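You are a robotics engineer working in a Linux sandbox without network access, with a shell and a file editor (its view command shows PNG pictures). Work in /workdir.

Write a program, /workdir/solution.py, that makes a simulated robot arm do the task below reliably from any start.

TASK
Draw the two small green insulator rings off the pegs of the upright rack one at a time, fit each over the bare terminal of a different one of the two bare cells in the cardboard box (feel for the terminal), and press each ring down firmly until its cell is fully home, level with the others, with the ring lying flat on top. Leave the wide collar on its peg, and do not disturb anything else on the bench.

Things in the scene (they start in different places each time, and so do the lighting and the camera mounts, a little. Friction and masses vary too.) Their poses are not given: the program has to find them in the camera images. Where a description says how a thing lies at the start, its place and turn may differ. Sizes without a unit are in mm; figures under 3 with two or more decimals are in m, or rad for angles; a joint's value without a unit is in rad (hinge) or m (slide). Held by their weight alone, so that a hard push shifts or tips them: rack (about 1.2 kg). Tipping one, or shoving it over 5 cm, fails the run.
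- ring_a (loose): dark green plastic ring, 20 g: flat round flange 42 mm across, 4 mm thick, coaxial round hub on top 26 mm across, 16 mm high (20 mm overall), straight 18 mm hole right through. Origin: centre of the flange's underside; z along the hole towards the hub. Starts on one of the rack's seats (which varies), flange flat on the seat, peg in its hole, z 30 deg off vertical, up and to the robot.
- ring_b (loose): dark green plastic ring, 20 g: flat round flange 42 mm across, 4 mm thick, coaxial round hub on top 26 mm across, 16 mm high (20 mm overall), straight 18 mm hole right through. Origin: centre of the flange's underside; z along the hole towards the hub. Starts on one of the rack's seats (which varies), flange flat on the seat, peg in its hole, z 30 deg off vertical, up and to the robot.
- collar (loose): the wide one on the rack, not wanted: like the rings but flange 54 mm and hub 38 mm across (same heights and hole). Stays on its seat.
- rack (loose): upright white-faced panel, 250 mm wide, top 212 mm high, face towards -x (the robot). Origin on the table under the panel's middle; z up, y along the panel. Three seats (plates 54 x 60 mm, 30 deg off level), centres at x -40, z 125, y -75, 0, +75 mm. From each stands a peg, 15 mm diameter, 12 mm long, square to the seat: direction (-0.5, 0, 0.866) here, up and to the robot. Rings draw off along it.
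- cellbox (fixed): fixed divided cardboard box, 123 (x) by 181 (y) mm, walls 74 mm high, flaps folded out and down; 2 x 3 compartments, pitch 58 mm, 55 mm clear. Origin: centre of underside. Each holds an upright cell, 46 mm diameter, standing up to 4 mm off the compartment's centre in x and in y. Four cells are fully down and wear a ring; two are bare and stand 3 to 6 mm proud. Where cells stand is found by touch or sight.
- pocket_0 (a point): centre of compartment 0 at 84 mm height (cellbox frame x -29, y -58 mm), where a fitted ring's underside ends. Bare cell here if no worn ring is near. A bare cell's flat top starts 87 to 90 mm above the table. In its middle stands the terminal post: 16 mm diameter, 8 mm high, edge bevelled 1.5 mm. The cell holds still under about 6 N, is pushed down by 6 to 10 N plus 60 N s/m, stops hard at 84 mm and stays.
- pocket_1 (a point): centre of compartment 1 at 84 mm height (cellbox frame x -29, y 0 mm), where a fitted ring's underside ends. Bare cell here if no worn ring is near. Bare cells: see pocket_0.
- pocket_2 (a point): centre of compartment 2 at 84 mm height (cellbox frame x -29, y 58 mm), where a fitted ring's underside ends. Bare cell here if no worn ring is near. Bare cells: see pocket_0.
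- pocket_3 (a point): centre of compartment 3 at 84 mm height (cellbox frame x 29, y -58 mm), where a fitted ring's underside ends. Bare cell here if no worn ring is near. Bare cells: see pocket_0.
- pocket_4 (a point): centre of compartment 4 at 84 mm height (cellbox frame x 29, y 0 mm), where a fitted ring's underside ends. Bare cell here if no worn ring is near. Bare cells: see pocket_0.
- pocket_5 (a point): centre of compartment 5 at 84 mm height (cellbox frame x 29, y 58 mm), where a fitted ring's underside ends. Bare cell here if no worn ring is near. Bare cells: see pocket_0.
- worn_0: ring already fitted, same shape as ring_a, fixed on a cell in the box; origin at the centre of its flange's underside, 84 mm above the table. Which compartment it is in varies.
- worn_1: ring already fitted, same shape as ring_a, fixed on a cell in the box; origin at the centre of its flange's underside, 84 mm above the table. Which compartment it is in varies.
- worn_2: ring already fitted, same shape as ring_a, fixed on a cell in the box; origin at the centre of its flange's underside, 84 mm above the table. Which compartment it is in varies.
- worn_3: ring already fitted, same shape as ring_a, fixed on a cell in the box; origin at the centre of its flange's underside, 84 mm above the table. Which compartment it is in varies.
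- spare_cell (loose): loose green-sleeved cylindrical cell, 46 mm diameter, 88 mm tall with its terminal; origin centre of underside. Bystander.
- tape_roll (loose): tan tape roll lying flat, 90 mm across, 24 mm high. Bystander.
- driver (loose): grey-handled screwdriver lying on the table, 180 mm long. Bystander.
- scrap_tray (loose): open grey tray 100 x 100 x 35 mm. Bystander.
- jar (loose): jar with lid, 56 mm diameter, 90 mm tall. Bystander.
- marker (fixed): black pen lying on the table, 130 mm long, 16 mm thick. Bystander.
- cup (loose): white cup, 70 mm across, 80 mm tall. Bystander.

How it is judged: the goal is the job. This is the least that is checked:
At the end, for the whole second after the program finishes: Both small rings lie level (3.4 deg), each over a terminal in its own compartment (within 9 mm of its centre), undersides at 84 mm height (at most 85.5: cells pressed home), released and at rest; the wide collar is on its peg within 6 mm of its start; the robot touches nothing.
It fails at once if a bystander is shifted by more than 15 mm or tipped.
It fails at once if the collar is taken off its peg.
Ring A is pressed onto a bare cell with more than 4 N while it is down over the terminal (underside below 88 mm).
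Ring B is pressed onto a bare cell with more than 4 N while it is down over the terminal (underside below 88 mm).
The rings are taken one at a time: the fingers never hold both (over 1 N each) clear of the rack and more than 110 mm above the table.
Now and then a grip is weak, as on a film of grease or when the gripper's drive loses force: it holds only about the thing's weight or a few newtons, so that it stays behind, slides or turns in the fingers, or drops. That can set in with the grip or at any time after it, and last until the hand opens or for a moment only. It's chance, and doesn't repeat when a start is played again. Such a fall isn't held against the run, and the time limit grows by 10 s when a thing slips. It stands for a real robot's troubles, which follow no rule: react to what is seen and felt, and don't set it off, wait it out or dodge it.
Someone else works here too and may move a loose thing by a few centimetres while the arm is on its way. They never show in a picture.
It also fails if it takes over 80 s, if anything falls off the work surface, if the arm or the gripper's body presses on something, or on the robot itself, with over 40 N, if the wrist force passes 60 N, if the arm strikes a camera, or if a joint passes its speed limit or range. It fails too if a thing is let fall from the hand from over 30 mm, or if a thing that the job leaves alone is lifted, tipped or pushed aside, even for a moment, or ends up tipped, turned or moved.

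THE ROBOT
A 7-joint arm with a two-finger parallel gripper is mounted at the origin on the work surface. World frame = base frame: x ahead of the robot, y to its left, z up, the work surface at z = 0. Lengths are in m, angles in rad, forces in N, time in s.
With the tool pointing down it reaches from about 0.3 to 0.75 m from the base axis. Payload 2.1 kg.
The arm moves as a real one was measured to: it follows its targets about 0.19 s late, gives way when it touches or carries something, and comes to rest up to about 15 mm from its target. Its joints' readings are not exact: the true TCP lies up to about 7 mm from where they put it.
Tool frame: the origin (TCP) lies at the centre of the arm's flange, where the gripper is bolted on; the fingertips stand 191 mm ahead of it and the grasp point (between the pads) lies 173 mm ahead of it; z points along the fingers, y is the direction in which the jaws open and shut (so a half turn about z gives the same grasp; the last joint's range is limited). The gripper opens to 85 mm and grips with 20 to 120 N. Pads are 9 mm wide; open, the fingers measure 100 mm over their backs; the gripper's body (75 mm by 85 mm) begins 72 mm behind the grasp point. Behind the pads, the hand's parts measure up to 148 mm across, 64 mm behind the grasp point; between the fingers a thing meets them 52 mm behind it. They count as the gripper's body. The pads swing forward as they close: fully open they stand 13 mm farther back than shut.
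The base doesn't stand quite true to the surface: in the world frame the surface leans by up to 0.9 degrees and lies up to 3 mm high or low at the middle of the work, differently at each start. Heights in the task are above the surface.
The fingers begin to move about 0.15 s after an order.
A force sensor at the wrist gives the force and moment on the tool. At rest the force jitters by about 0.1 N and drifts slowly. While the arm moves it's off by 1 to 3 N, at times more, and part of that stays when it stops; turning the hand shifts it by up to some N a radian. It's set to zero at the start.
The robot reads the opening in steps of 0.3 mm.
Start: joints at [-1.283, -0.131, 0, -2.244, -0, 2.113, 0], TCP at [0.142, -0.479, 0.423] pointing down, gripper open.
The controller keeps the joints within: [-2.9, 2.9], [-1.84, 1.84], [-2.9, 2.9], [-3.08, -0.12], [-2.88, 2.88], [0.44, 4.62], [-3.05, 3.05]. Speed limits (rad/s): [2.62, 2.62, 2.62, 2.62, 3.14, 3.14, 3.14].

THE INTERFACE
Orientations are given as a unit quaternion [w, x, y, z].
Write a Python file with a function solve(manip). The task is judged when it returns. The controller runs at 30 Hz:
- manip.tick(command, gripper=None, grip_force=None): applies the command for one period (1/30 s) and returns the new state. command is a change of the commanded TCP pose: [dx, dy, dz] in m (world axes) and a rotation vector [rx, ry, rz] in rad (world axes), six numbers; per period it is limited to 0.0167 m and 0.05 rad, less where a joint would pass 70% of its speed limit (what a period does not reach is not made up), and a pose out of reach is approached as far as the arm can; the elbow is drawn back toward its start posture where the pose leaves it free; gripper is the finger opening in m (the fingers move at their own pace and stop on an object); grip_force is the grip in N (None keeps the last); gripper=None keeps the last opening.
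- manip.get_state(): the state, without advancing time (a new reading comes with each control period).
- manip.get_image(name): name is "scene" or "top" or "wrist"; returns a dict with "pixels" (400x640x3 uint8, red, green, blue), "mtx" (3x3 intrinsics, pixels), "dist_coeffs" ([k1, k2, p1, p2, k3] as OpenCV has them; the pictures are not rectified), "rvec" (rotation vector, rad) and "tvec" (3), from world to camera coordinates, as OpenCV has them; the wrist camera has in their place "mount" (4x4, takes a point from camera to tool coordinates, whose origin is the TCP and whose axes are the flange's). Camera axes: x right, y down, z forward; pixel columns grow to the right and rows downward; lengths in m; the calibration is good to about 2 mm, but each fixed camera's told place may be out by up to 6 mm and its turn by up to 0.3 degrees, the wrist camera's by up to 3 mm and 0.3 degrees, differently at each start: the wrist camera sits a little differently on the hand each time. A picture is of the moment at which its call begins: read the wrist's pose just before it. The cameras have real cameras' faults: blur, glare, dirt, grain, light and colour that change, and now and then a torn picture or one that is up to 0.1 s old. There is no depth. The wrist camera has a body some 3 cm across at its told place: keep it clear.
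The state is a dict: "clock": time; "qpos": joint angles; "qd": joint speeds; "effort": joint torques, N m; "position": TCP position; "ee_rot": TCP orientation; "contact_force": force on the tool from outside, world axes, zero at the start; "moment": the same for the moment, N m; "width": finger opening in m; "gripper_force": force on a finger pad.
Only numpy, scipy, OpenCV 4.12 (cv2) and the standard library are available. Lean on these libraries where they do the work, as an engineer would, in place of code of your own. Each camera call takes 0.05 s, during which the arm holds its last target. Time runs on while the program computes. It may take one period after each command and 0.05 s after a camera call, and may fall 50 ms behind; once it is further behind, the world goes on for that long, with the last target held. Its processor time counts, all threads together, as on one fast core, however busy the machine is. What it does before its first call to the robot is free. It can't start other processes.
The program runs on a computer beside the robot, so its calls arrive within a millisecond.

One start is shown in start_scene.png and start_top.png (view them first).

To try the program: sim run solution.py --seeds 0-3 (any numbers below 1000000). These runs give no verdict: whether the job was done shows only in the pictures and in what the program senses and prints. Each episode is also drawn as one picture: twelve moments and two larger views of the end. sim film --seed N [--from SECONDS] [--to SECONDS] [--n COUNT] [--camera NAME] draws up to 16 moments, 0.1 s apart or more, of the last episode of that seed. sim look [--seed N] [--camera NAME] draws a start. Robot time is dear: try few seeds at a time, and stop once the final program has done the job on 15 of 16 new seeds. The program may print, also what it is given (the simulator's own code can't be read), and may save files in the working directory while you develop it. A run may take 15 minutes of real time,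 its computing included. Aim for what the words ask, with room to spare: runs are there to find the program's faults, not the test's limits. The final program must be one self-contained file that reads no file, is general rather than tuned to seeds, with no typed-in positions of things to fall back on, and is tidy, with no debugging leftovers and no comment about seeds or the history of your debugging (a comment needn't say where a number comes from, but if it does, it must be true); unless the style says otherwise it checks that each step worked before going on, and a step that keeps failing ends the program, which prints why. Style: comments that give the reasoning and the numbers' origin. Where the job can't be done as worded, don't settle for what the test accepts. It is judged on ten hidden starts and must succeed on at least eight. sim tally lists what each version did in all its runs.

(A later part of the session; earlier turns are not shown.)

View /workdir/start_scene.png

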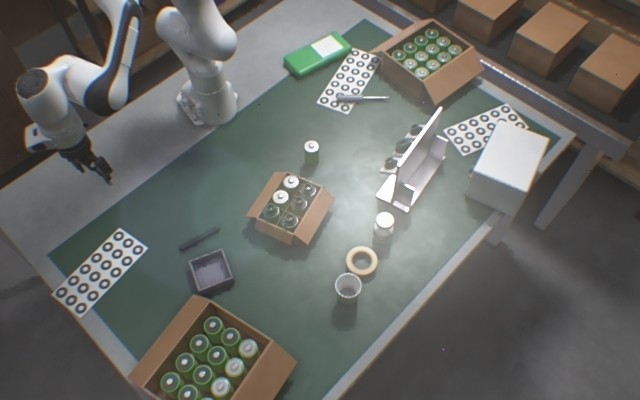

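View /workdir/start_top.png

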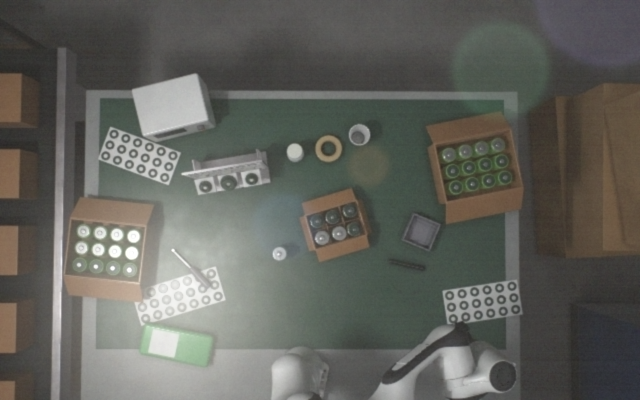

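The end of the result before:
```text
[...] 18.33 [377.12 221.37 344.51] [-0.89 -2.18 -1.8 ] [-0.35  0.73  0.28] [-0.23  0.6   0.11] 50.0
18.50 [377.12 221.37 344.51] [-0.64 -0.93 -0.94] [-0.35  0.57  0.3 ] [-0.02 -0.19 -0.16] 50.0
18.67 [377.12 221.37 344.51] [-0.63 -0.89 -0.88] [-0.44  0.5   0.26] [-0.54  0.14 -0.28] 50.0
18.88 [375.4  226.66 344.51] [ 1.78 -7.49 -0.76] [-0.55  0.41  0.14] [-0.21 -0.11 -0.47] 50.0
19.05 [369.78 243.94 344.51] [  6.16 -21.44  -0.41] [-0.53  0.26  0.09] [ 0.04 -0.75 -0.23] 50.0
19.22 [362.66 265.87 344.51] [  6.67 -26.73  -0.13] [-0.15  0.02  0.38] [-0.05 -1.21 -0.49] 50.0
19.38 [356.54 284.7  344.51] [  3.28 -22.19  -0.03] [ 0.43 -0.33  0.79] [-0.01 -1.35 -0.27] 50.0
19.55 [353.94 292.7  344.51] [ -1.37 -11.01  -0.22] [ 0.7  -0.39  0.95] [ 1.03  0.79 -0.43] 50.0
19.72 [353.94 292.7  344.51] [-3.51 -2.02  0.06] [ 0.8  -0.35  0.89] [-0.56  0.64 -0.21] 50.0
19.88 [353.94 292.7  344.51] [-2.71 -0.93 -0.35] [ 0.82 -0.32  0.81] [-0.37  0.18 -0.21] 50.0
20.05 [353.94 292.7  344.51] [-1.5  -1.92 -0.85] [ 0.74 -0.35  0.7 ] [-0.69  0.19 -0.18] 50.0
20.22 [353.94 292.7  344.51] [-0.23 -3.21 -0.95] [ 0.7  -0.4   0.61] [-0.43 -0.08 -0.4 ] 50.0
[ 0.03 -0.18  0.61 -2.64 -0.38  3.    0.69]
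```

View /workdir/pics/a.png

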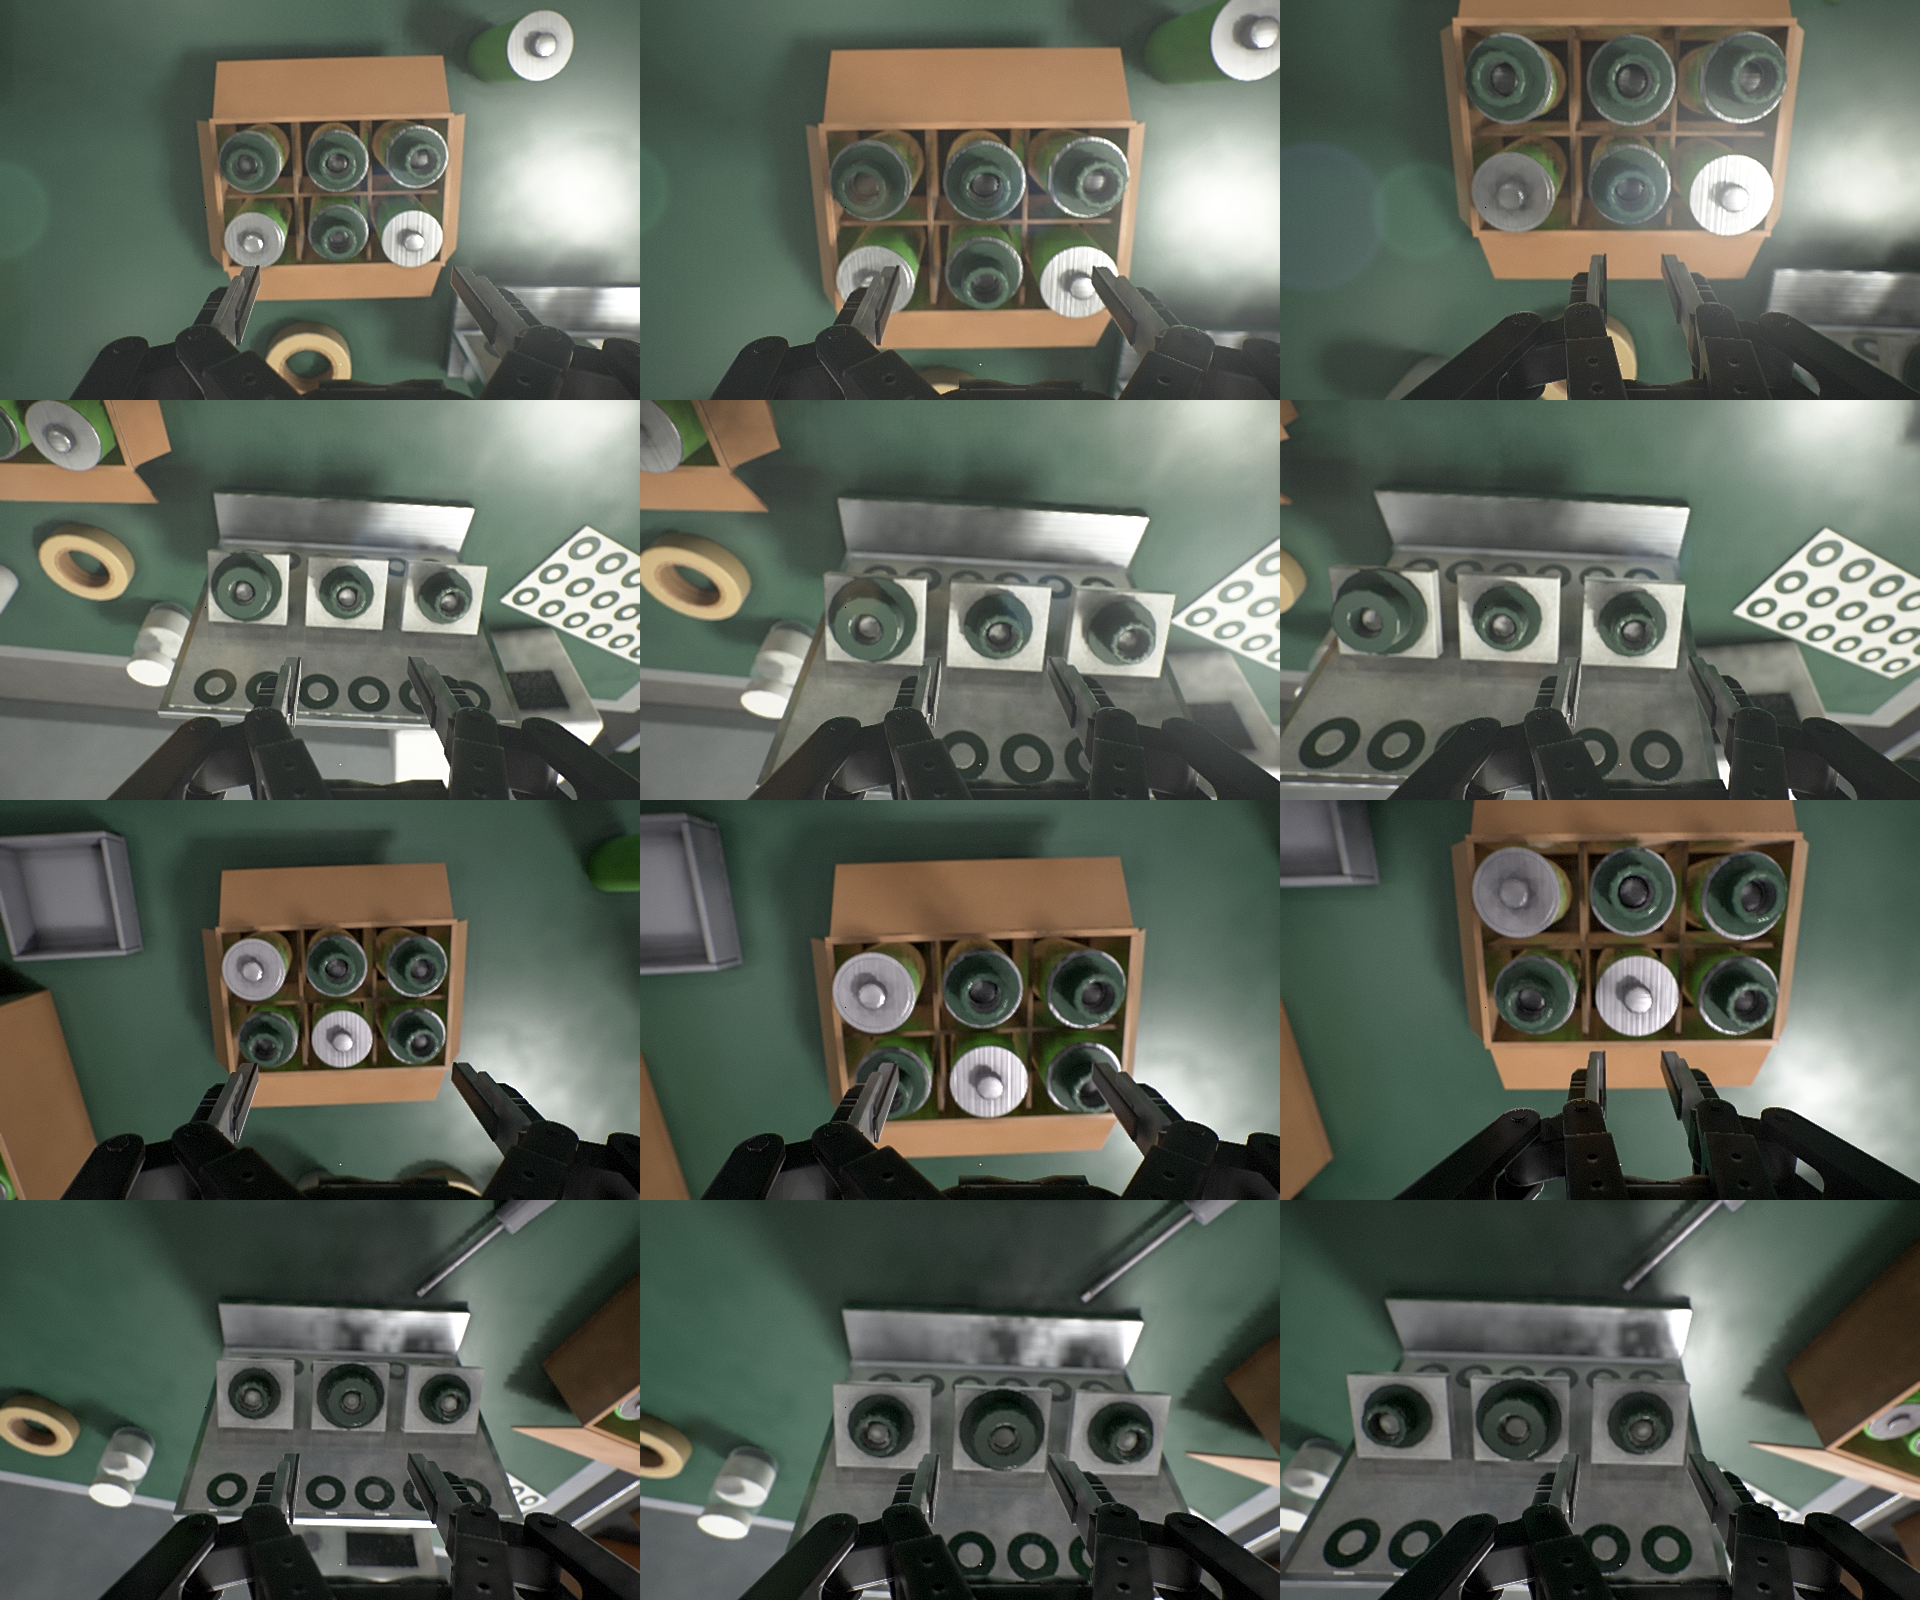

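```bash
cd /workdir; cat > v3.py <<'E'
import pickle,glob,cv2,numpy as np
fs=sorted(glob.glob('data/p1*'))
rows=[]
for f in fs:
    d=pickle.load(open(f,'rb')); I=[i[2]['pixels'][...,::-1] for i in d['ims']]
    rows+=[cv2.resize(I[5][160:330,170:550],None,fx=4,fy=4,interpolation=cv2.INTER_CUBIC)]
rows+=[cv2.resize(I[2][130:330,170:550],None,fx=4,fy=4,interpolation=cv2.INTER_CUBIC)]
cv2.imwrite('pics/a.png',np.vstack(rows))
E
python3 v3.py
```

View /workdir/pics/a.png

View /workdir/pics/film_14_2.png

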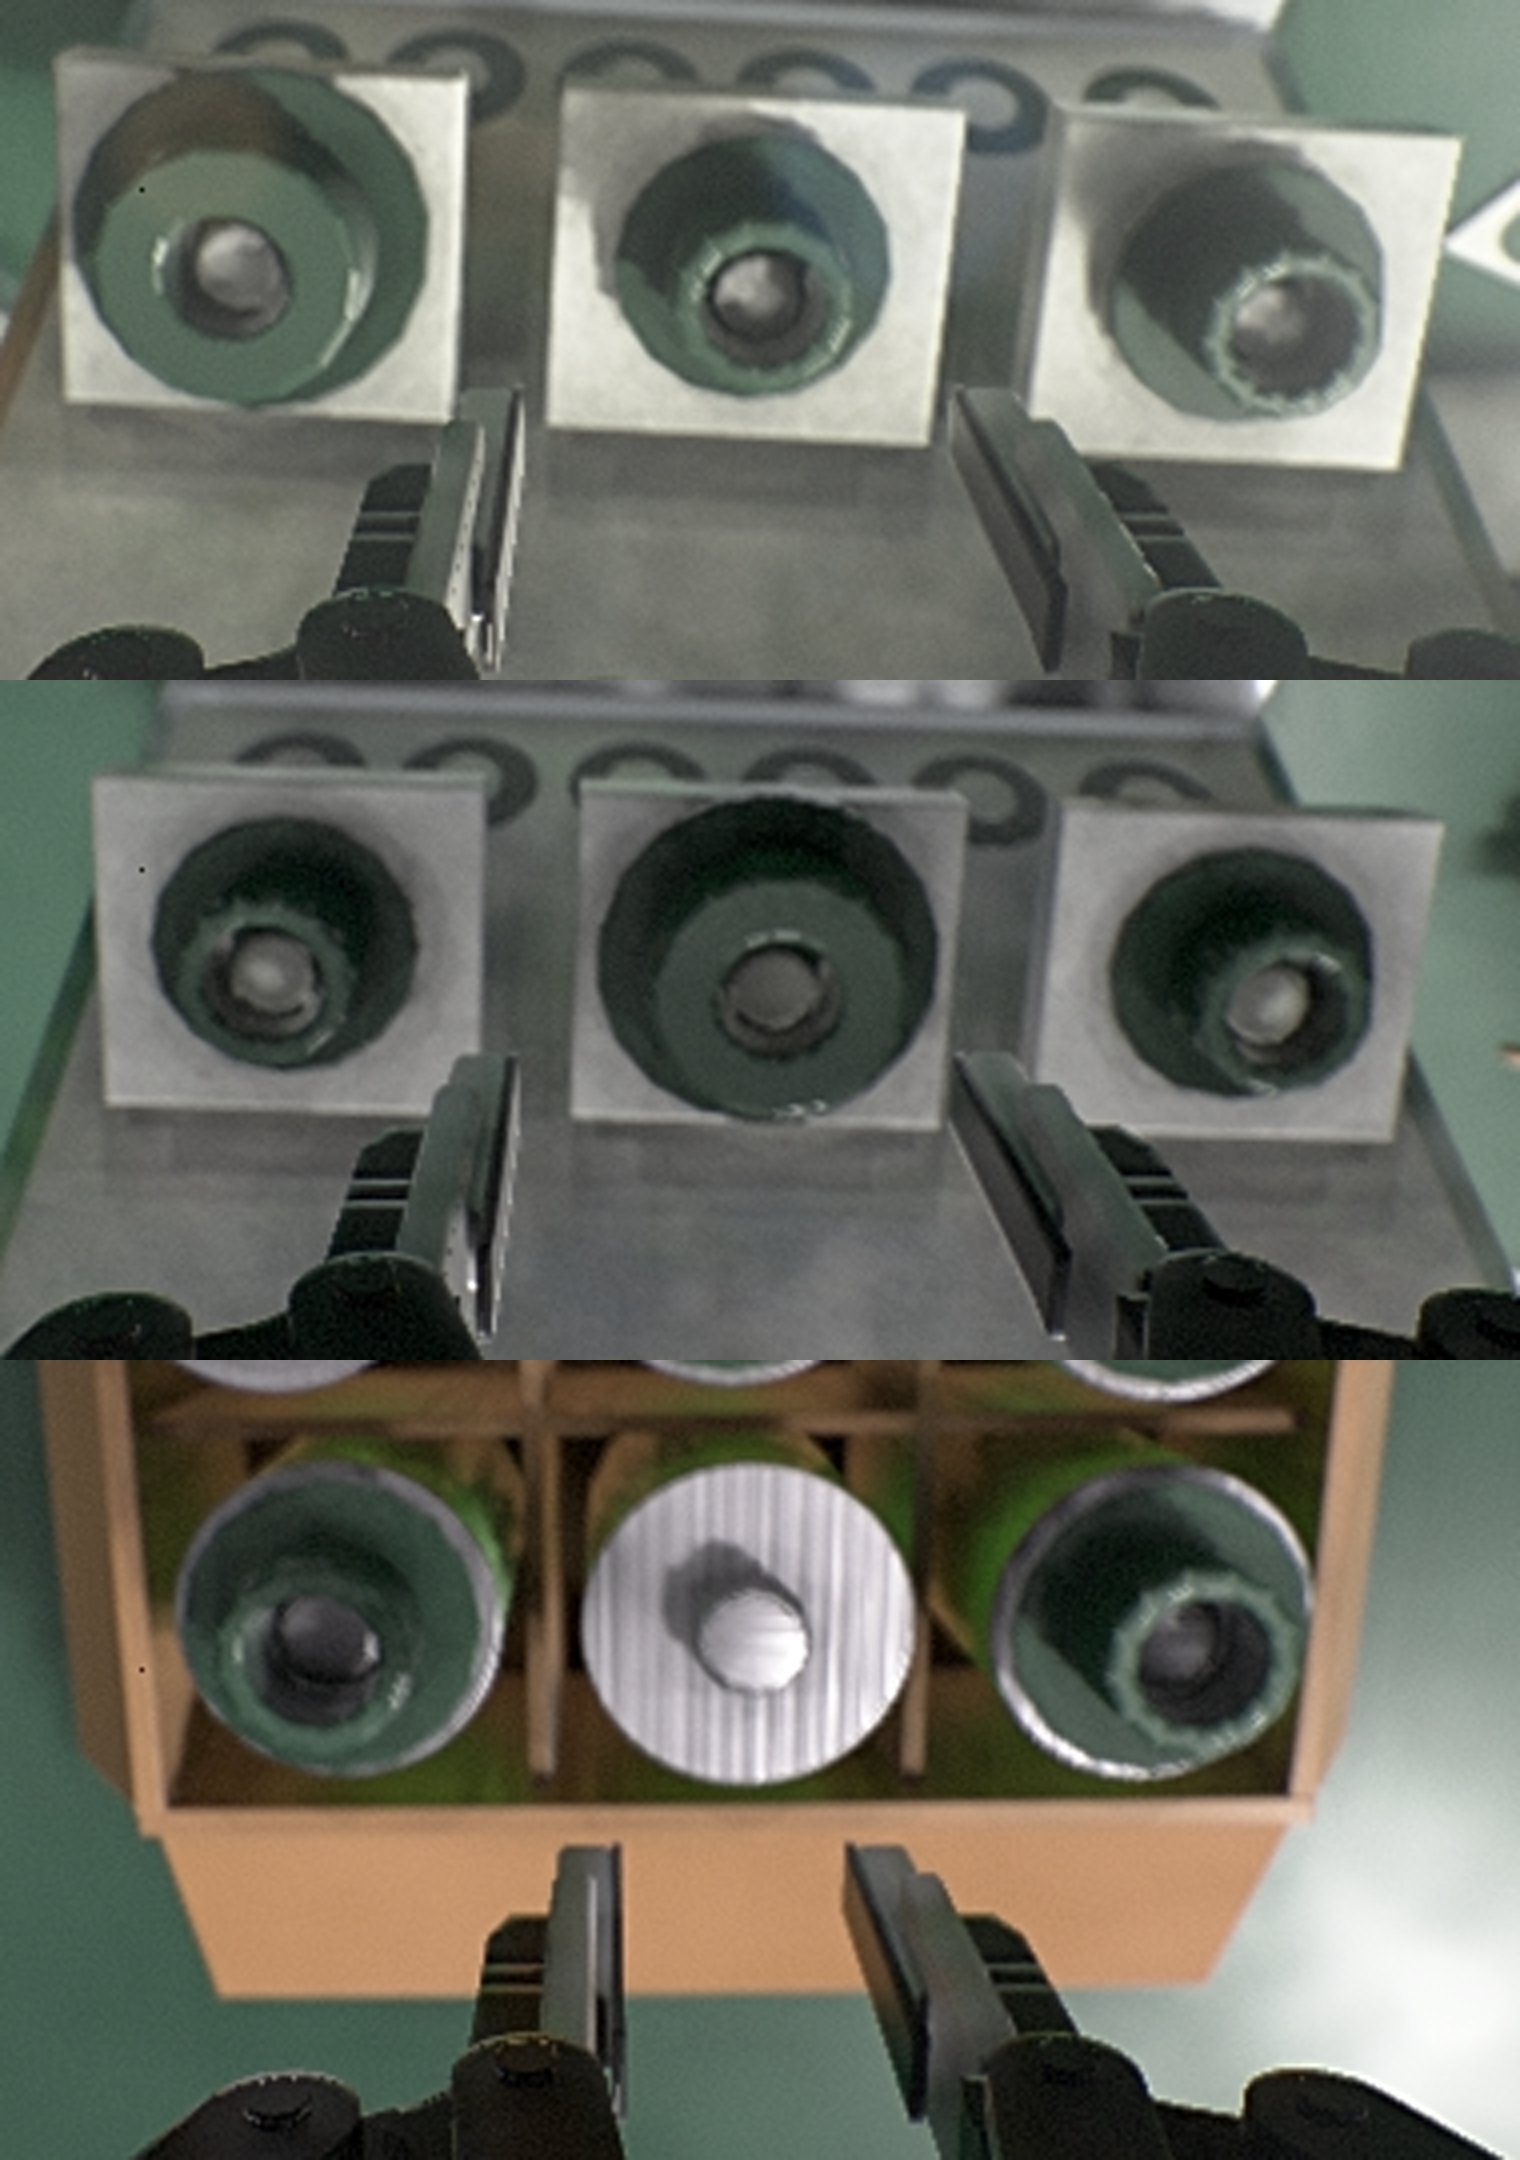

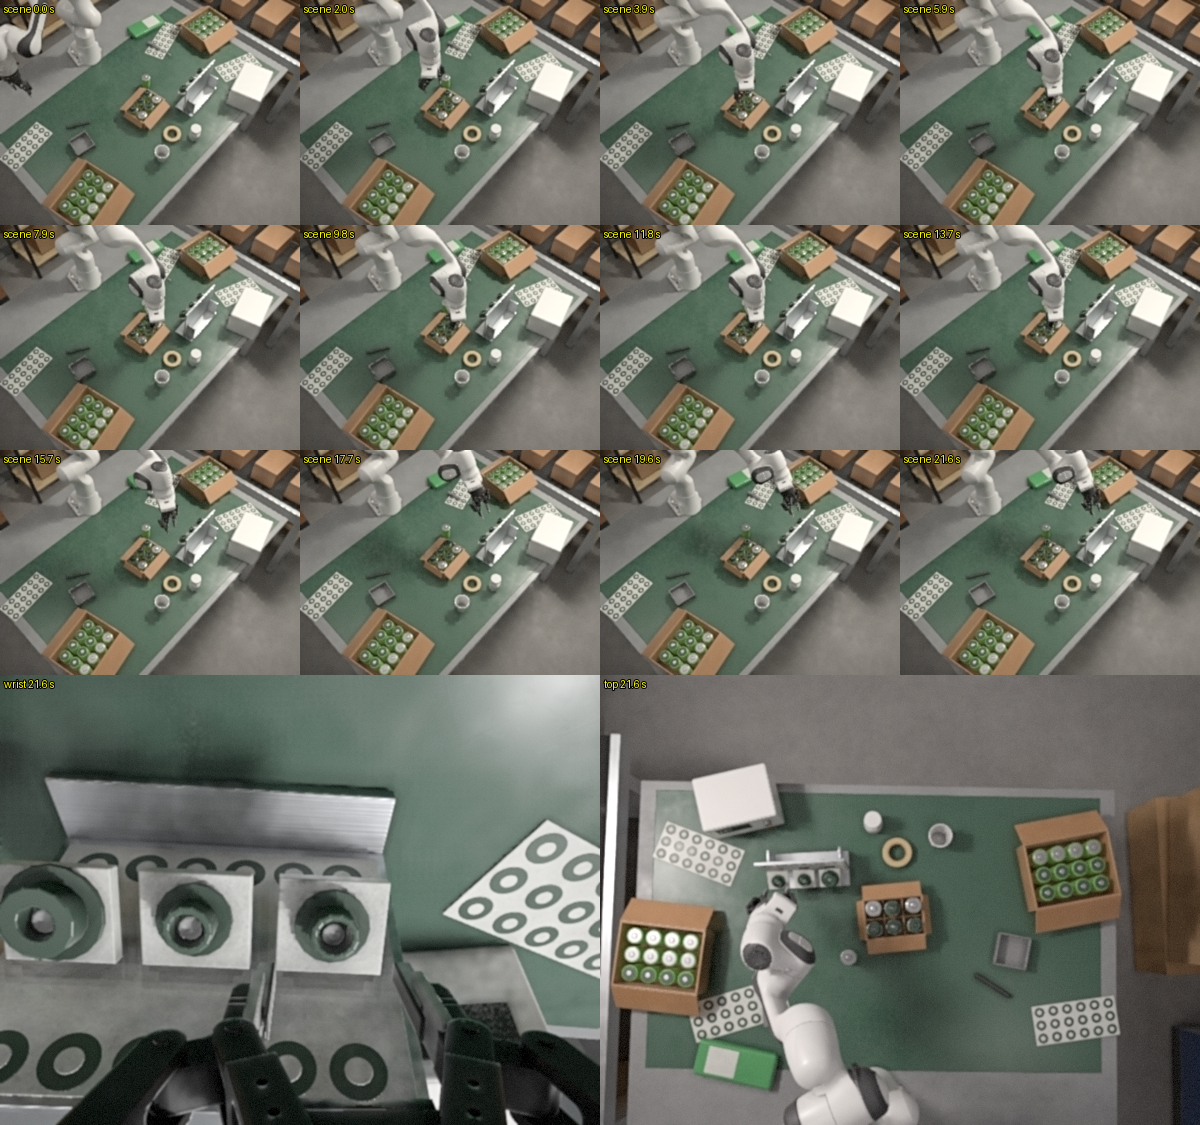

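```bash
cd /workdir; cat > v4.py <<'E'
import pickle,glob,numpy as np
from scipy.optimize import least_squares
from scipy.spatial.transform import Rotation as Rot
np.set_printoptions(precision=3,suppress=True,linewidth=200)
for f in sorted(glob.glob('data/p1*')):
    L=pickle.load(open(f,'rb'))['log']
    t=np.array([l['clock'] for l in L]); c=np.array([l['cp'] for l in L]); p=np.array([l['position'] for l in L])
    T=np.arange(t[0],t[-1],.004)
    for ax in range(3):
        def sim(x):
            w,z,d,fr=x; u=c[np.clip(np.searchsorted(t-1/30,T-d,side='right')-1,0,None),ax] if 0 else np.interp(T-d,t-1/60,c[:,ax])
            y=p[0,ax];v=0;Y=[]
            for ui in u:
                v+=.004*(w*w*(ui-y)-2*z*w*v); k=.004*w*w*fr*1e-3; v=np.sign(v)*max(abs(v)-k,0); y+=.004*v;Y.append(y)
            return (np.interp(t,T,Y)-p[:,ax])*1e3
        r=least_squares(sim,[12,.8,.05,2],diff_step=1e-2); print(ax,r.x,r.fun.std())
    print(np.array([l['position'] for l in L[-8:]])*1e3)
E
python3 v4.py
```

```text
0 [ 3.768  0.732 -0.225  5.672] 3.65983256400956
1 [7.226 0.448 0.073 0.946] 1.9538327535643183
2 [11.409  0.56   0.137  0.816] 2.092818619921374
[[510.401 270.433 344.46 ]
 [510.493 270.269 344.449]
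 [510.544 270.183 344.443]
 [510.559 270.155 344.433]
 [510.551 270.178 344.425]
 [510.525 270.227 344.413]
 [510.491 270.295 344.408]
 [510.45  270.371 344.396]]
0 [ 5.148  0.696 -0.065  4.328] 4.751030448881347
1 [6.624 0.47  0.043 1.047] 2.274062782514373
2 [11.647  0.542  0.143  0.846] 2.045450003743146
[[352.13  291.098 343.718]
 [352.443 290.779 343.654]
 [352.768 290.442 343.61 ]
 [353.074 290.124 343.58 ]
 [353.337 289.852 343.563]
 [353.553 289.637 343.558]
 [353.708 289.488 343.555]
 [353.813 289.395 343.557]]
```

```bash
cd /workdir; cat > vis.py <<'E'
import cv2
import numpy as np
from scipy.optimize import least_squares
from scipy.spatial.transform import Rotation as Rot

MM = 1e-3
X, Y, Z = np.eye(3)
SEAT_TILT = np.radians(30)
SEAT_YS = np.array([-75, 0, 75]) * MM
POCKETS = np.array([[x, y, 0] for x in (-29, 29) for y in (-58, 0, 58)]) * MM

class View:
    def __init__(self, shot, state=None, shift=np.zeros(3)):
        self.K, self.dist = shot["mtx"], shot["dist_coeffs"]
        self.img = cv2.GaussianBlur(shot["pixels"].astype(np.float32), (0, 0), 0.8)
        if state is None:
            self.R = cv2.Rodrigues(shot["rvec"])[0].T
            self.eye = -self.R @ shot["tvec"]
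        else:
            self.tool_R = Rot.from_quat(state["ee_rot"], scalar_first=True).as_matrix()
            self.tool_p = state["position"]
            self.R = self.tool_R @ shot["mount"][:3, :3]
            self.eye = self.tool_p + self.tool_R @ (shot["mount"][:3, 3] + shift)
    def project(self, P):
        Q = (P - self.eye) @ self.R
        xy = Q[..., :2] / np.maximum(Q[..., 2:], 0.02)
        x, y = xy[..., 0], xy[..., 1]
        k1, k2, p1, p2, k3 = self.dist
        r2 = np.minimum(x * x + y * y, 1.5)
        g = 1 + r2 * (k1 + r2 * (k2 + r2 * k3))
        u = x * g + 2 * p1 * x * y + p2 * (r2 + 2 * x * x)
        v = y * g + 2 * p2 * x * y + p1 * (r2 + 2 * y * y)
        return np.stack([u * self.K[0, 0] + self.K[0, 2], v * self.K[1, 1] + self.K[1, 2]], -1)
    def sample(self, uv):
        uv = uv.astype(np.float32)
        return cv2.remap(self.img, uv[..., 0], uv[..., 1], cv2.INTER_LINEAR, borderMode=cv2.BORDER_REPLICATE)
    def colours(self, P):
        return self.sample(self.project(P)[None])[0]

def circle(r, z=0., n=48):
    a = np.linspace(0, 2*np.pi, n, endpoint=False)
    c, s, o = np.cos(a), np.sin(a), np.zeros(n)
    return np.c_[r*c, r*s, o+z], np.c_[-s, c, o]

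def find_edges(view, P, T, reach, channel, sign):
    """P anticlockwise seen from the camera; sign=+1 bright inside"""
    uv = view.project(P)
    t = view.project(P + 1e-4*T) - uv
    t /= np.linalg.norm(t, axis=1, keepdims=True)
    n = np.c_[-t[:, 1], t[:, 0]]
    s = np.arange(-reach-1, reach+1.01, .5)
    prof = np.mean([view.sample((uv + k*t)[:, None] + s[None, :, None]*n[:, None]) for k in (-1.5, 0, 1.5)], 0)
    prof = prof @ np.asarray(channel, float)
    g = (prof[:, :-2] - prof[:, 2:])
    g = g*sign if sign else abs(g)
    s = s[1:-1]
    i = np.argmax((g*np.exp(-.5*(s/reach)**2))[:, 1:-1], 1) + 1
    k = np.arange(len(P))
    a, b, c = g[k, i-1], g[k, i], g[k, i+1]
    off = s[i] + .5*np.clip(.5*(a-c)/np.minimum(a-2*b+c, -1e-6), -1, 1)
    ok = (b >= a) & (b >= c) & (b > .15*np.percentile(b, 75)) & (b > .7) & np.all((uv > 3) & (uv < [636, 396]), 1)
    return uv + off[:, None]*n, n, ok

def seat_frame(yaw):
    return Rot.from_euler('ZY', [yaw, -SEAT_TILT]).as_matrix()

def plates():
    P, T = [], []
    for y in SEAT_YS:
        c = np.array([[27, -30, 0], [27, 30, 0], [-27, 30, 0], [-27, -30, 0]])*MM + y*Y
        for a, b in zip(c, np.roll(c, -1, 0)):
            for u in np.linspace(.08, .92, 12):
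                P.append(a+u*(b-a)); T.append((b-a)/np.linalg.norm(b-a))
    return np.array(P), np.array(T)

def match(view, centre, span, half, step, yaws, feature, paint):
    n, m = int(half/step), int((span+half)/step)
    g = np.arange(-m, m+1)*step
    grid = np.stack(np.meshgrid(g, g, [0.], indexing='ij'), -1)[:, :, 0]
    feat = (np.log(view.sample(view.project(grid+centre))+8) @ np.asarray(feature, float)).astype(np.float32)
    feat -= feat.mean()
    patch = grid[m-n:m+n+1, m-n:m+n+1]
    best = (-1,)
    for yaw in yaws:
        R = Rot.from_euler('z', yaw).as_matrix()
        T = paint(patch @ R, (view.eye-centre) @ R)
        mask = np.isfinite(T)
        T = np.where(mask, T-T[mask].mean(), 0).astype(np.float32)
        s1, s2 = (cv2.matchTemplate(f, mask.astype(np.float32), cv2.TM_CCORR) for f in (feat, feat*feat))
        N = mask.sum()
        r = cv2.matchTemplate(feat, T/np.linalg.norm(T), cv2.TM_CCORR)/np.sqrt(np.maximum(s2-s1*s1/N, 0)+N*.03**2)
        i, j = np.unravel_index(r.argmax(), r.shape)
        if r[i, j] > best[0]: best = (float(r[i, j]), centre+grid[i+n, j+n], yaw)
    return best

def paint_rack(P, eye, filled=(1,1,1)):
    R = seat_frame(0); P, eye = P @ R, eye @ R
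    P = eye + (P-eye)*(eye[2]/(eye[2]-P[..., 2:]))
    x, y = P[..., 0], P[..., 1]
    T = np.where((abs(x) < .034) & (abs(y) < .113), .6, np.nan)
    for sy, f in zip(SEAT_YS, filled):
        T[(abs(x) < .027) & (abs(y-sy) < .030)] = 1
        T[np.hypot(x, y-sy) < .022] = 0 if f else np.nan
    return T

def fit_rack(view, p, yaw):
    P, T = plates(); x = np.r_[p, yaw, 0, 0]
    def pose(x): return Rot.from_rotvec([x[4], x[5], 0]).as_matrix() @ seat_frame(x[3])
    for reach in (9, 5, 2.5):
        R = pose(x)
        e, n, ok = find_edges(view, P@R.T+x[:3], T@R.T, reach, (.4,.2,.4), 1)
        def res(x): return np.r_[((view.project(P@pose(x).T+x[:3])-e)*n).sum(1)[ok], x[4:]/.02]
        r = least_squares(res, x, loss='cauchy', f_scale=reach/5, x_scale=[1,1,1,5,5,5], max_nfev=15); x = r.x
    return x, pose(x), (abs(r.fun[:-2]) < .8).sum()/len(P), np.median(abs(r.fun))

def fit_cell(view, p, reaches=(12,5,2.5)):
    P, T = circle(.023); x = p.copy()
    for reach in reaches:
        e, n, ok = find_edges(view, P+x, T, reach, (0,0,1), 1)
        def res(x): return np.r_[((view.project(P+x)-e)*n).sum(1)[ok], (x[2]-p[2])/.02]
        r = least_squares(res, x, loss='cauchy', f_scale=reach/5, max_nfev=15); x = r.x
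    return x, (abs(r.fun[:-1]) < .8).sum()/len(P), np.median(abs(r.fun))
E
cat > v5.py <<'E'
from vis import *
import pickle,glob,time
np.set_printoptions(precision=2,suppress=True,linewidth=200)
rows=[]
for f in sorted(glob.glob('data/p1*')):
    d=pickle.load(open(f,'rb')); r=d['r']; b=d['b']; ims=[]
    bare=None
    for tag,st,sh in d['ims']:
        v=View(sh,st); im=cv2.resize(sh['pixels'][...,::-1],None,fx=2,fy=2); t=time.process_time()
        if tag=='rack':
            sc,p,yaw=match(v,np.array([r[1],r[2],.125]),.06,.13,.003,r[3]+np.radians(np.arange(-15,16,3)),(1,0,0),paint_rack)
            x,R,q,m=fit_rack(v,p,yaw); print('rack',sc,p*1e3,np.degrees(yaw),x[:3]*1e3,np.degrees(x[3:]),q,m,time.process_time()-t)
            pts=plates()[0]@R.T+x[:3]
            # fingers
            ims.append(im)
        else:
            C=POCKETS@Rot.from_euler('z',b[3]).as_matrix().T+[b[1],b[2],.088]
            if bare is None: bare=np.argsort([np.median(v.colours(circle(.014)[0]+c)[:,2]) for c in C])[-2:]
            pts=[]
            for k in bare:
                x,q,m=fit_cell(v,C[k]); print('cell',k,x*1e3,q,m); pts.append(circle(.023)[0]+x)
            pts=np.vstack(pts)
        w=st['width']; zt=.191-(.0572-np.sqrt(.0575**2-(w/2-.0055)**2))
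        F=np.array([[xx,s*w/2,zz] for xx in (-.0045,.0045) for s in(-1,1) for zz in (zt,zt-.02,zt-.036)])@v.tool_R.T+v.tool_p
        for u in v.project(np.vstack([pts,F])): cv2.circle(im,tuple(np.round(u*2+.5).astype(int)),1,(0,0,255),-1)
    rows.append(np.hstack([ims[1][250:,200:1100],ims[2][250:,200:1100]]))
cv2.imwrite('pics/a.png',np.vstack(rows))
E
python3 v5.py
```

View /workdir/pics/a.png

```text
cell 3 [ 572.36 -108.7    91.02] 0.8958333333333334 0.11763984351565382
cell 5 [561.91  10.73  93.98] 0.8541666666666666 0.0980336884640234
cell 3 [ 572.45 -108.62   90.24] 0.6666666666666666 0.11218474018441227
cell 5 [561.61  10.74  93.71] 0.7291666666666666 0.10455994957869882
cell 3 [ 572.57 -107.66   89.44] 0.9166666666666666 0.14537158768389605
cell 5 [561.76  11.9   94.08] 0.9166666666666666 0.15364737753065544
cell 3 [ 572.55 -107.58   89.66] 1.0 0.1382761514793621
cell 5 [561.86  11.91  94.15] 0.9166666666666666 0.1407367817758681
rack 0.5817409754925061 [647. 218. 125.] 3.0000000000000004 [639.51 215.76 134.08] [ 3.28  1.14 -0.82] 0.7847222222222222 0.12163246241077995 0.04454447500000014
rack 0.5626262549385016 [647. 218. 125.] 6.000000000000001 [639.56 215.48 133.55] [ 3.37  1.26 -0.87] 0.7291666666666666 0.14483913579471358 0.04592376500000017
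rack 0.5797203725408877 [644. 215. 125.] 3.0000000000000004 [638.39 216.16 132.37] [ 3.17  1.21 -0.93] 0.75 0.22332267924164434 0.04674441600000012
cell 0 [ 507.17 -262.46   90.36] 0.9583333333333334 0.09786159319118022
cell 4 [ 555.49 -194.03   93.25] 0.9375 0.09178890863630998
cell 0 [ 507.03 -262.04   90.  ] 0.9791666666666666 0.09712257418370154
cell 4 [ 555.28 -193.63   92.32] 0.875 0.14988997476274812
cell 0 [ 507.11 -261.39   88.15] 0.9166666666666666 0.10345317347381904
cell 4 [ 556.15 -192.37   91.05] 0.8333333333333334 0.15243271223723404
cell 0 [ 507.18 -261.19   88.35] 0.9375 0.10375401316463685
cell 4 [ 556.26 -192.25   90.94] 0.9166666666666666 0.1389675222451198
rack 0.6013378149883737 [499. 269. 125.] 14.999999999999998 [497.31 269.12 129.01] [14.56  1.43 -9.47] 0.7430555555555556 0.3565267995746533 0.04865635700000004
rack 0.5889850880021438 [499. 272. 125.] 14.999999999999998 [498.18 269.32 128.85] [16.09  0.64 -1.46] 0.6527777777777778 0.19071420333840056 0.05261164399999996
rack 0.6195137786581235 [496. 269. 125.] 14.999999999999998 [496.81 269.79 128.17] [15.86  0.47 -1.02] 0.7222222222222222 0.12530559345805173 0.051574519000000096
```

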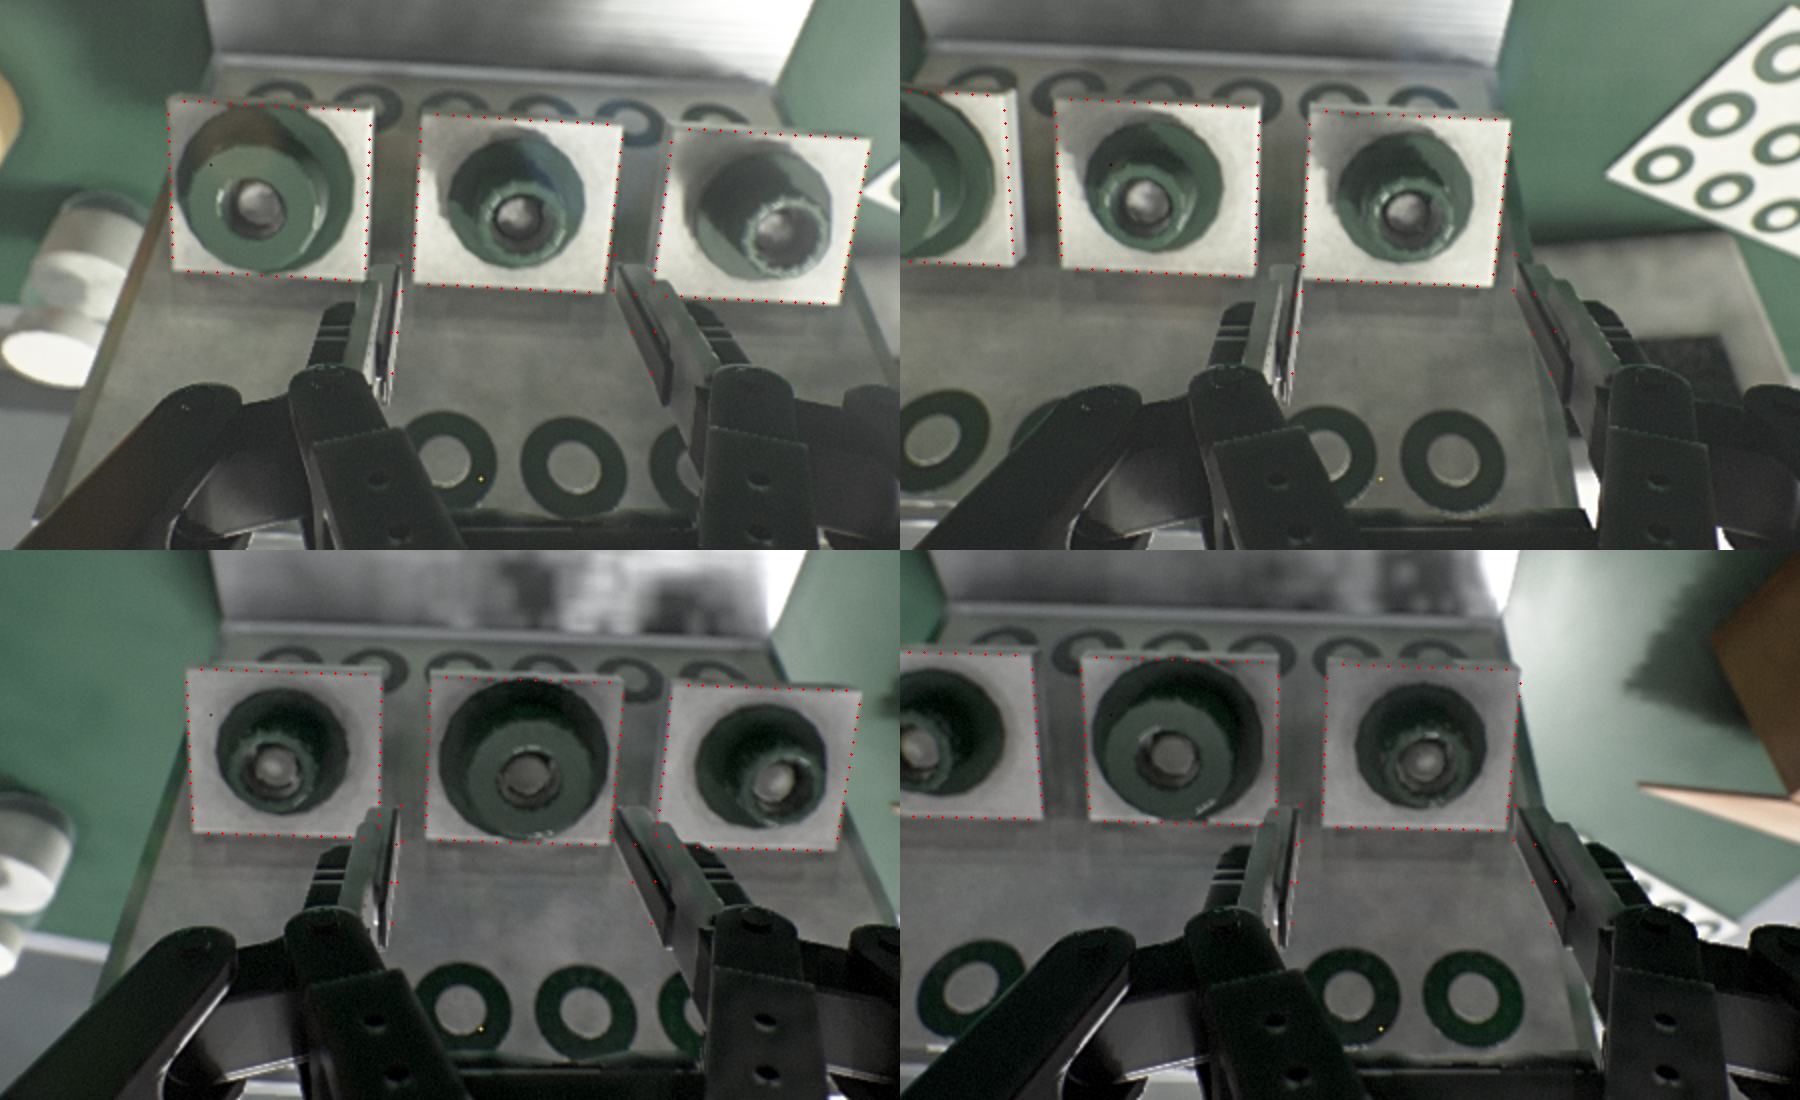

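```bash
cd /workdir; cat > probe2.py <<'E'
import numpy as np,pickle
from collections import deque
from scipy.spatial.transform import Rotation as Rot
TIP=np.array([0,0,.191])
def down(yaw,tilt=0): return Rot.from_euler('ZYX',[yaw,-tilt,np.pi])
class A:
    def __init__(s,m):
        s.m=m; s.read(m.get_state()); s.cp=s.s['position'].copy(); s.cR=s.R; s.rp=s.p.copy(); s.rR=s.R
        s.past=deque([(s.rp,s.rR)]*6,6); s.I=np.zeros(6); s.kp=0; s.ki=0; s.kr=0; s.dith=0; s.n=0; s.E=[]
    def read(s,st):
        s.s=st; s.R=Rot.from_quat(st['ee_rot'],scalar_first=True); s.p=st['position']+s.R.apply(TIP)
    def step(s,p,R):
        s.rp,s.rR=p,R; lp,lR=s.past[0]; s.past.append((p,R)); s.n+=1
        e=np.r_[lp-s.p,(lR*s.R.inv()).as_rotvec()]; s.E.append(e)
        v=np.linalg.norm(p-lp)/.2; w=1/(1+(v/.04)**2)
        e=np.clip(e,-np.r_[[.004]*3,[.02]*3],np.r_[[.004]*3,[.02]*3])*w
        s.I+=e*np.r_[[s.ki]*3,[s.kr]*3]/30; s.I*=1-(1-w)*.1
        u=s.I+s.kp*e*np.r_[1,1,1,.5,.5,.5]
        ph=s.n*2*np.pi/4
        u[:3]+=s.dith*np.array([np.sin(ph),np.cos(ph),0])
        cR=Rot.from_rotvec(u[3:])*R; cp=p+u[:3]-cR.apply(TIP)
        d=np.r_[cp-s.cp,(cR*s.cR.inv()).as_rotvec()]
        s.read(s.m.tick(d)); s.cp,s.cR=cp,cR
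    def move(s,p,R,T):
        p0,R0=s.rp,s.rR; d=(R*R0.inv()).as_rotvec(); n=int(T*30)
        for i in range(1,n+1):
            t=i/n; u=t*t*(3-2*t); s.step(p0+u*(p-p0),Rot.from_rotvec(u*d)*R0)
    def wait(s,T):
        for i in range(int(T*30)): s.step(s.rp,s.rR)
def solve(m):
    np.set_printoptions(precision=1,suppress=True,linewidth=200)
    a=A(m); R=down(0); P=np.array([.53,-.15,.2]); a.move(P,R,2.2)
    for kp,ki,kr,di in [(0,3,2,0),(1,5,3,0),(2,8,4,0),(1,5,3,.003),(1.5,10,0,0)]:
        a.kp,a.ki,a.kr,a.dith=kp,ki,kr,di; print('==',kp,ki,kr,di)
        for off in ([.03,.05,.02],[-.03,-.04,.0]):
            a.move(P+off,R,.8); a.E=[]; a.wait(1.2)
            E=np.array(a.E); print(' settle',np.linalg.norm(E[6::3,:2],axis=1)*1e3,'z',E[-1,2]*1e3,np.degrees(E[-1,3:]))
            a.move(a.rp+[.0015,-.0015,0],R,.1); a.E=[]; F=[]
            for i in range(42): a.step(a.rp-[0,0,.0007],R); F.append(a.s['contact_force'])
            E=np.array(a.E); print(' desc  ',np.linalg.norm(E[6::3,:2],axis=1)*1e3,'z',E[-1,2]*1e3,np.degrees(E[-1,3:]),np.std(F,0))
E
sim run probe2.py --seeds 4
```

```text
seed 4: ran (38.5 s)
  peaks (forces smoothed over 0.04 s; joint_speed as a share of its limit): {'wrist_N': 1.61, 'joint_speed': 0.18}
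  printed:
    == 0 3 2 0
     settle [4.7 3.3 1.2 1.5 2.1 1.9 1.  0.3 0.7 0.8] z 0.002536860060686763 [-0.  0. -0.]
     desc   [0.9 1.3 1.6 2.  2.4 2.9 2.9 1.8 0.3 1.1 1.7 1.8] z -0.6839762142833716 [-0.  -0.4  0.2] [0.3 0.3 0.3]
     settle [8.1 6.2 4.4 2.7 1.7 1.3 1.4 1.4 1.3 1.1] z -0.33877862827064176 [-0.  -0.1 -0. ]
     desc   [2.4 2.4 2.6 2.7 2.5 2.2 1.7 1.4 1.3 1.3 1.3 1.4] z -0.4608921759421125 [-0.1 -0.2 -0. ] [0.4 0.3 0.3]
    == 1 5 3 0
     settle [3.4 2.4 1.3 2.3 1.7 1.8 3.2 3.1 2.4 2.6] z -0.2839039572987978 [-0.1 -0.   0.1]
     desc   [1.9 0.9 2.4 3.7 4.6 3.7 2.  0.3 1.  0.9 0.2 1.1] z -1.409762902044448 [-0.1 -0.1  0. ] [0.3 0.3 0.3]
     settle [6.8 2.7 1.8 3.9 3.2 2.1 1.6 1.8 1.7 1.3] z -0.015493661474602627 [ 0.1 -0.  -0. ]
     desc   [2.5 2.  1.4 0.7 0.2 0.4 0.6 1.1 1.7 1.8 1.2 0.3] z 0.7386214981762174 [ 0.1 -0.3 -0.1] [0.3 0.3 0.2]
    == 2 8 4 0
     settle [3.1 1.4 3.1 3.5 2.8 5.5 4.4 1.7 7.4 5.7] z 1.7563978046187534 [-0.2 -0.6 -0.1]
     desc   [4.8 7.7 3.  3.9 5.7 1.9 3.4 4.3 1.  3.3 3.7 1.2] z -3.4033637818690066 [0.1 0.  0.3] [0.4 0.7 0.5]
     settle [6.8 1.6 5.8 6.8 5.  3.6 2.7 2.1 3.4 1.5] z 0.8006527266892216 [ 0.  -0.2 -0. ]
     desc   [3.8 3.4 0.6 2.9 2.3 1.4 2.7 1.7 0.8 1.3 0.9 1.2] z 3.655709368567517 [-0.  -0.3  0.1] [0.5 0.5 0.5]
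    == 1 5 3 0.003
     settle [3.3 2.4 1.2 2.  1.9 1.9 2.7 2.8 2.4 2.1] z -0.17970201740957759 [-0.2 -0.   0.1]
     desc   [1.1 1.1 2.  3.5 4.2 3.  1.4 0.4 0.2 0.2 0.1 0.4] z -1.018850285063655 [-0.1 -0.2  0. ] [0.4 0.4 0.4]
     settle [6.6 2.5 2.1 4.1 3.1 1.9 1.4 1.5 1.6 1.4] z -0.16652219632035115 [ 0.2 -0.  -0.1]
     desc   [2.5 1.9 1.2 0.6 0.1 0.5 0.9 1.2 1.6 1.4 0.6 0.2] z 0.36476596019513474 [ 0.1 -0.2 -0. ] [0.4 0.4 0.3]
    == 1.5 10 0 0
     settle [3.2 2.1 2.8 4.1 2.7 2.9 4.3 2.2 3.2 6.8] z 2.881199303768678 [-0.1 -0.3  0.2]
     desc   [3.6 1.9 4.3 3.  1.  3.3 2.8 0.7 2.  1.9 1.6 1.3] z 1.6302778817342267 [-0.2 -0.5 -0. ] [0.5 0.5 0.5]
     settle [4.1 1.6 6.5 6.  3.6 0.7 3.5 3.4 2.9 3.4] z 0.47674020913526793 [ 0.1 -0.2 -0.1]
     desc   [3.4 3.5 3.4 1.9 0.5 0.2 0.4 0.7 0.6 1.  1.1 0. ] z 2.1348216347605864 [ 0.  -0.4  0.3] [0.3 0.4 0.5]
seed 4 drawn, picture: /workdir/pics/film_15_4.png
1 run
```

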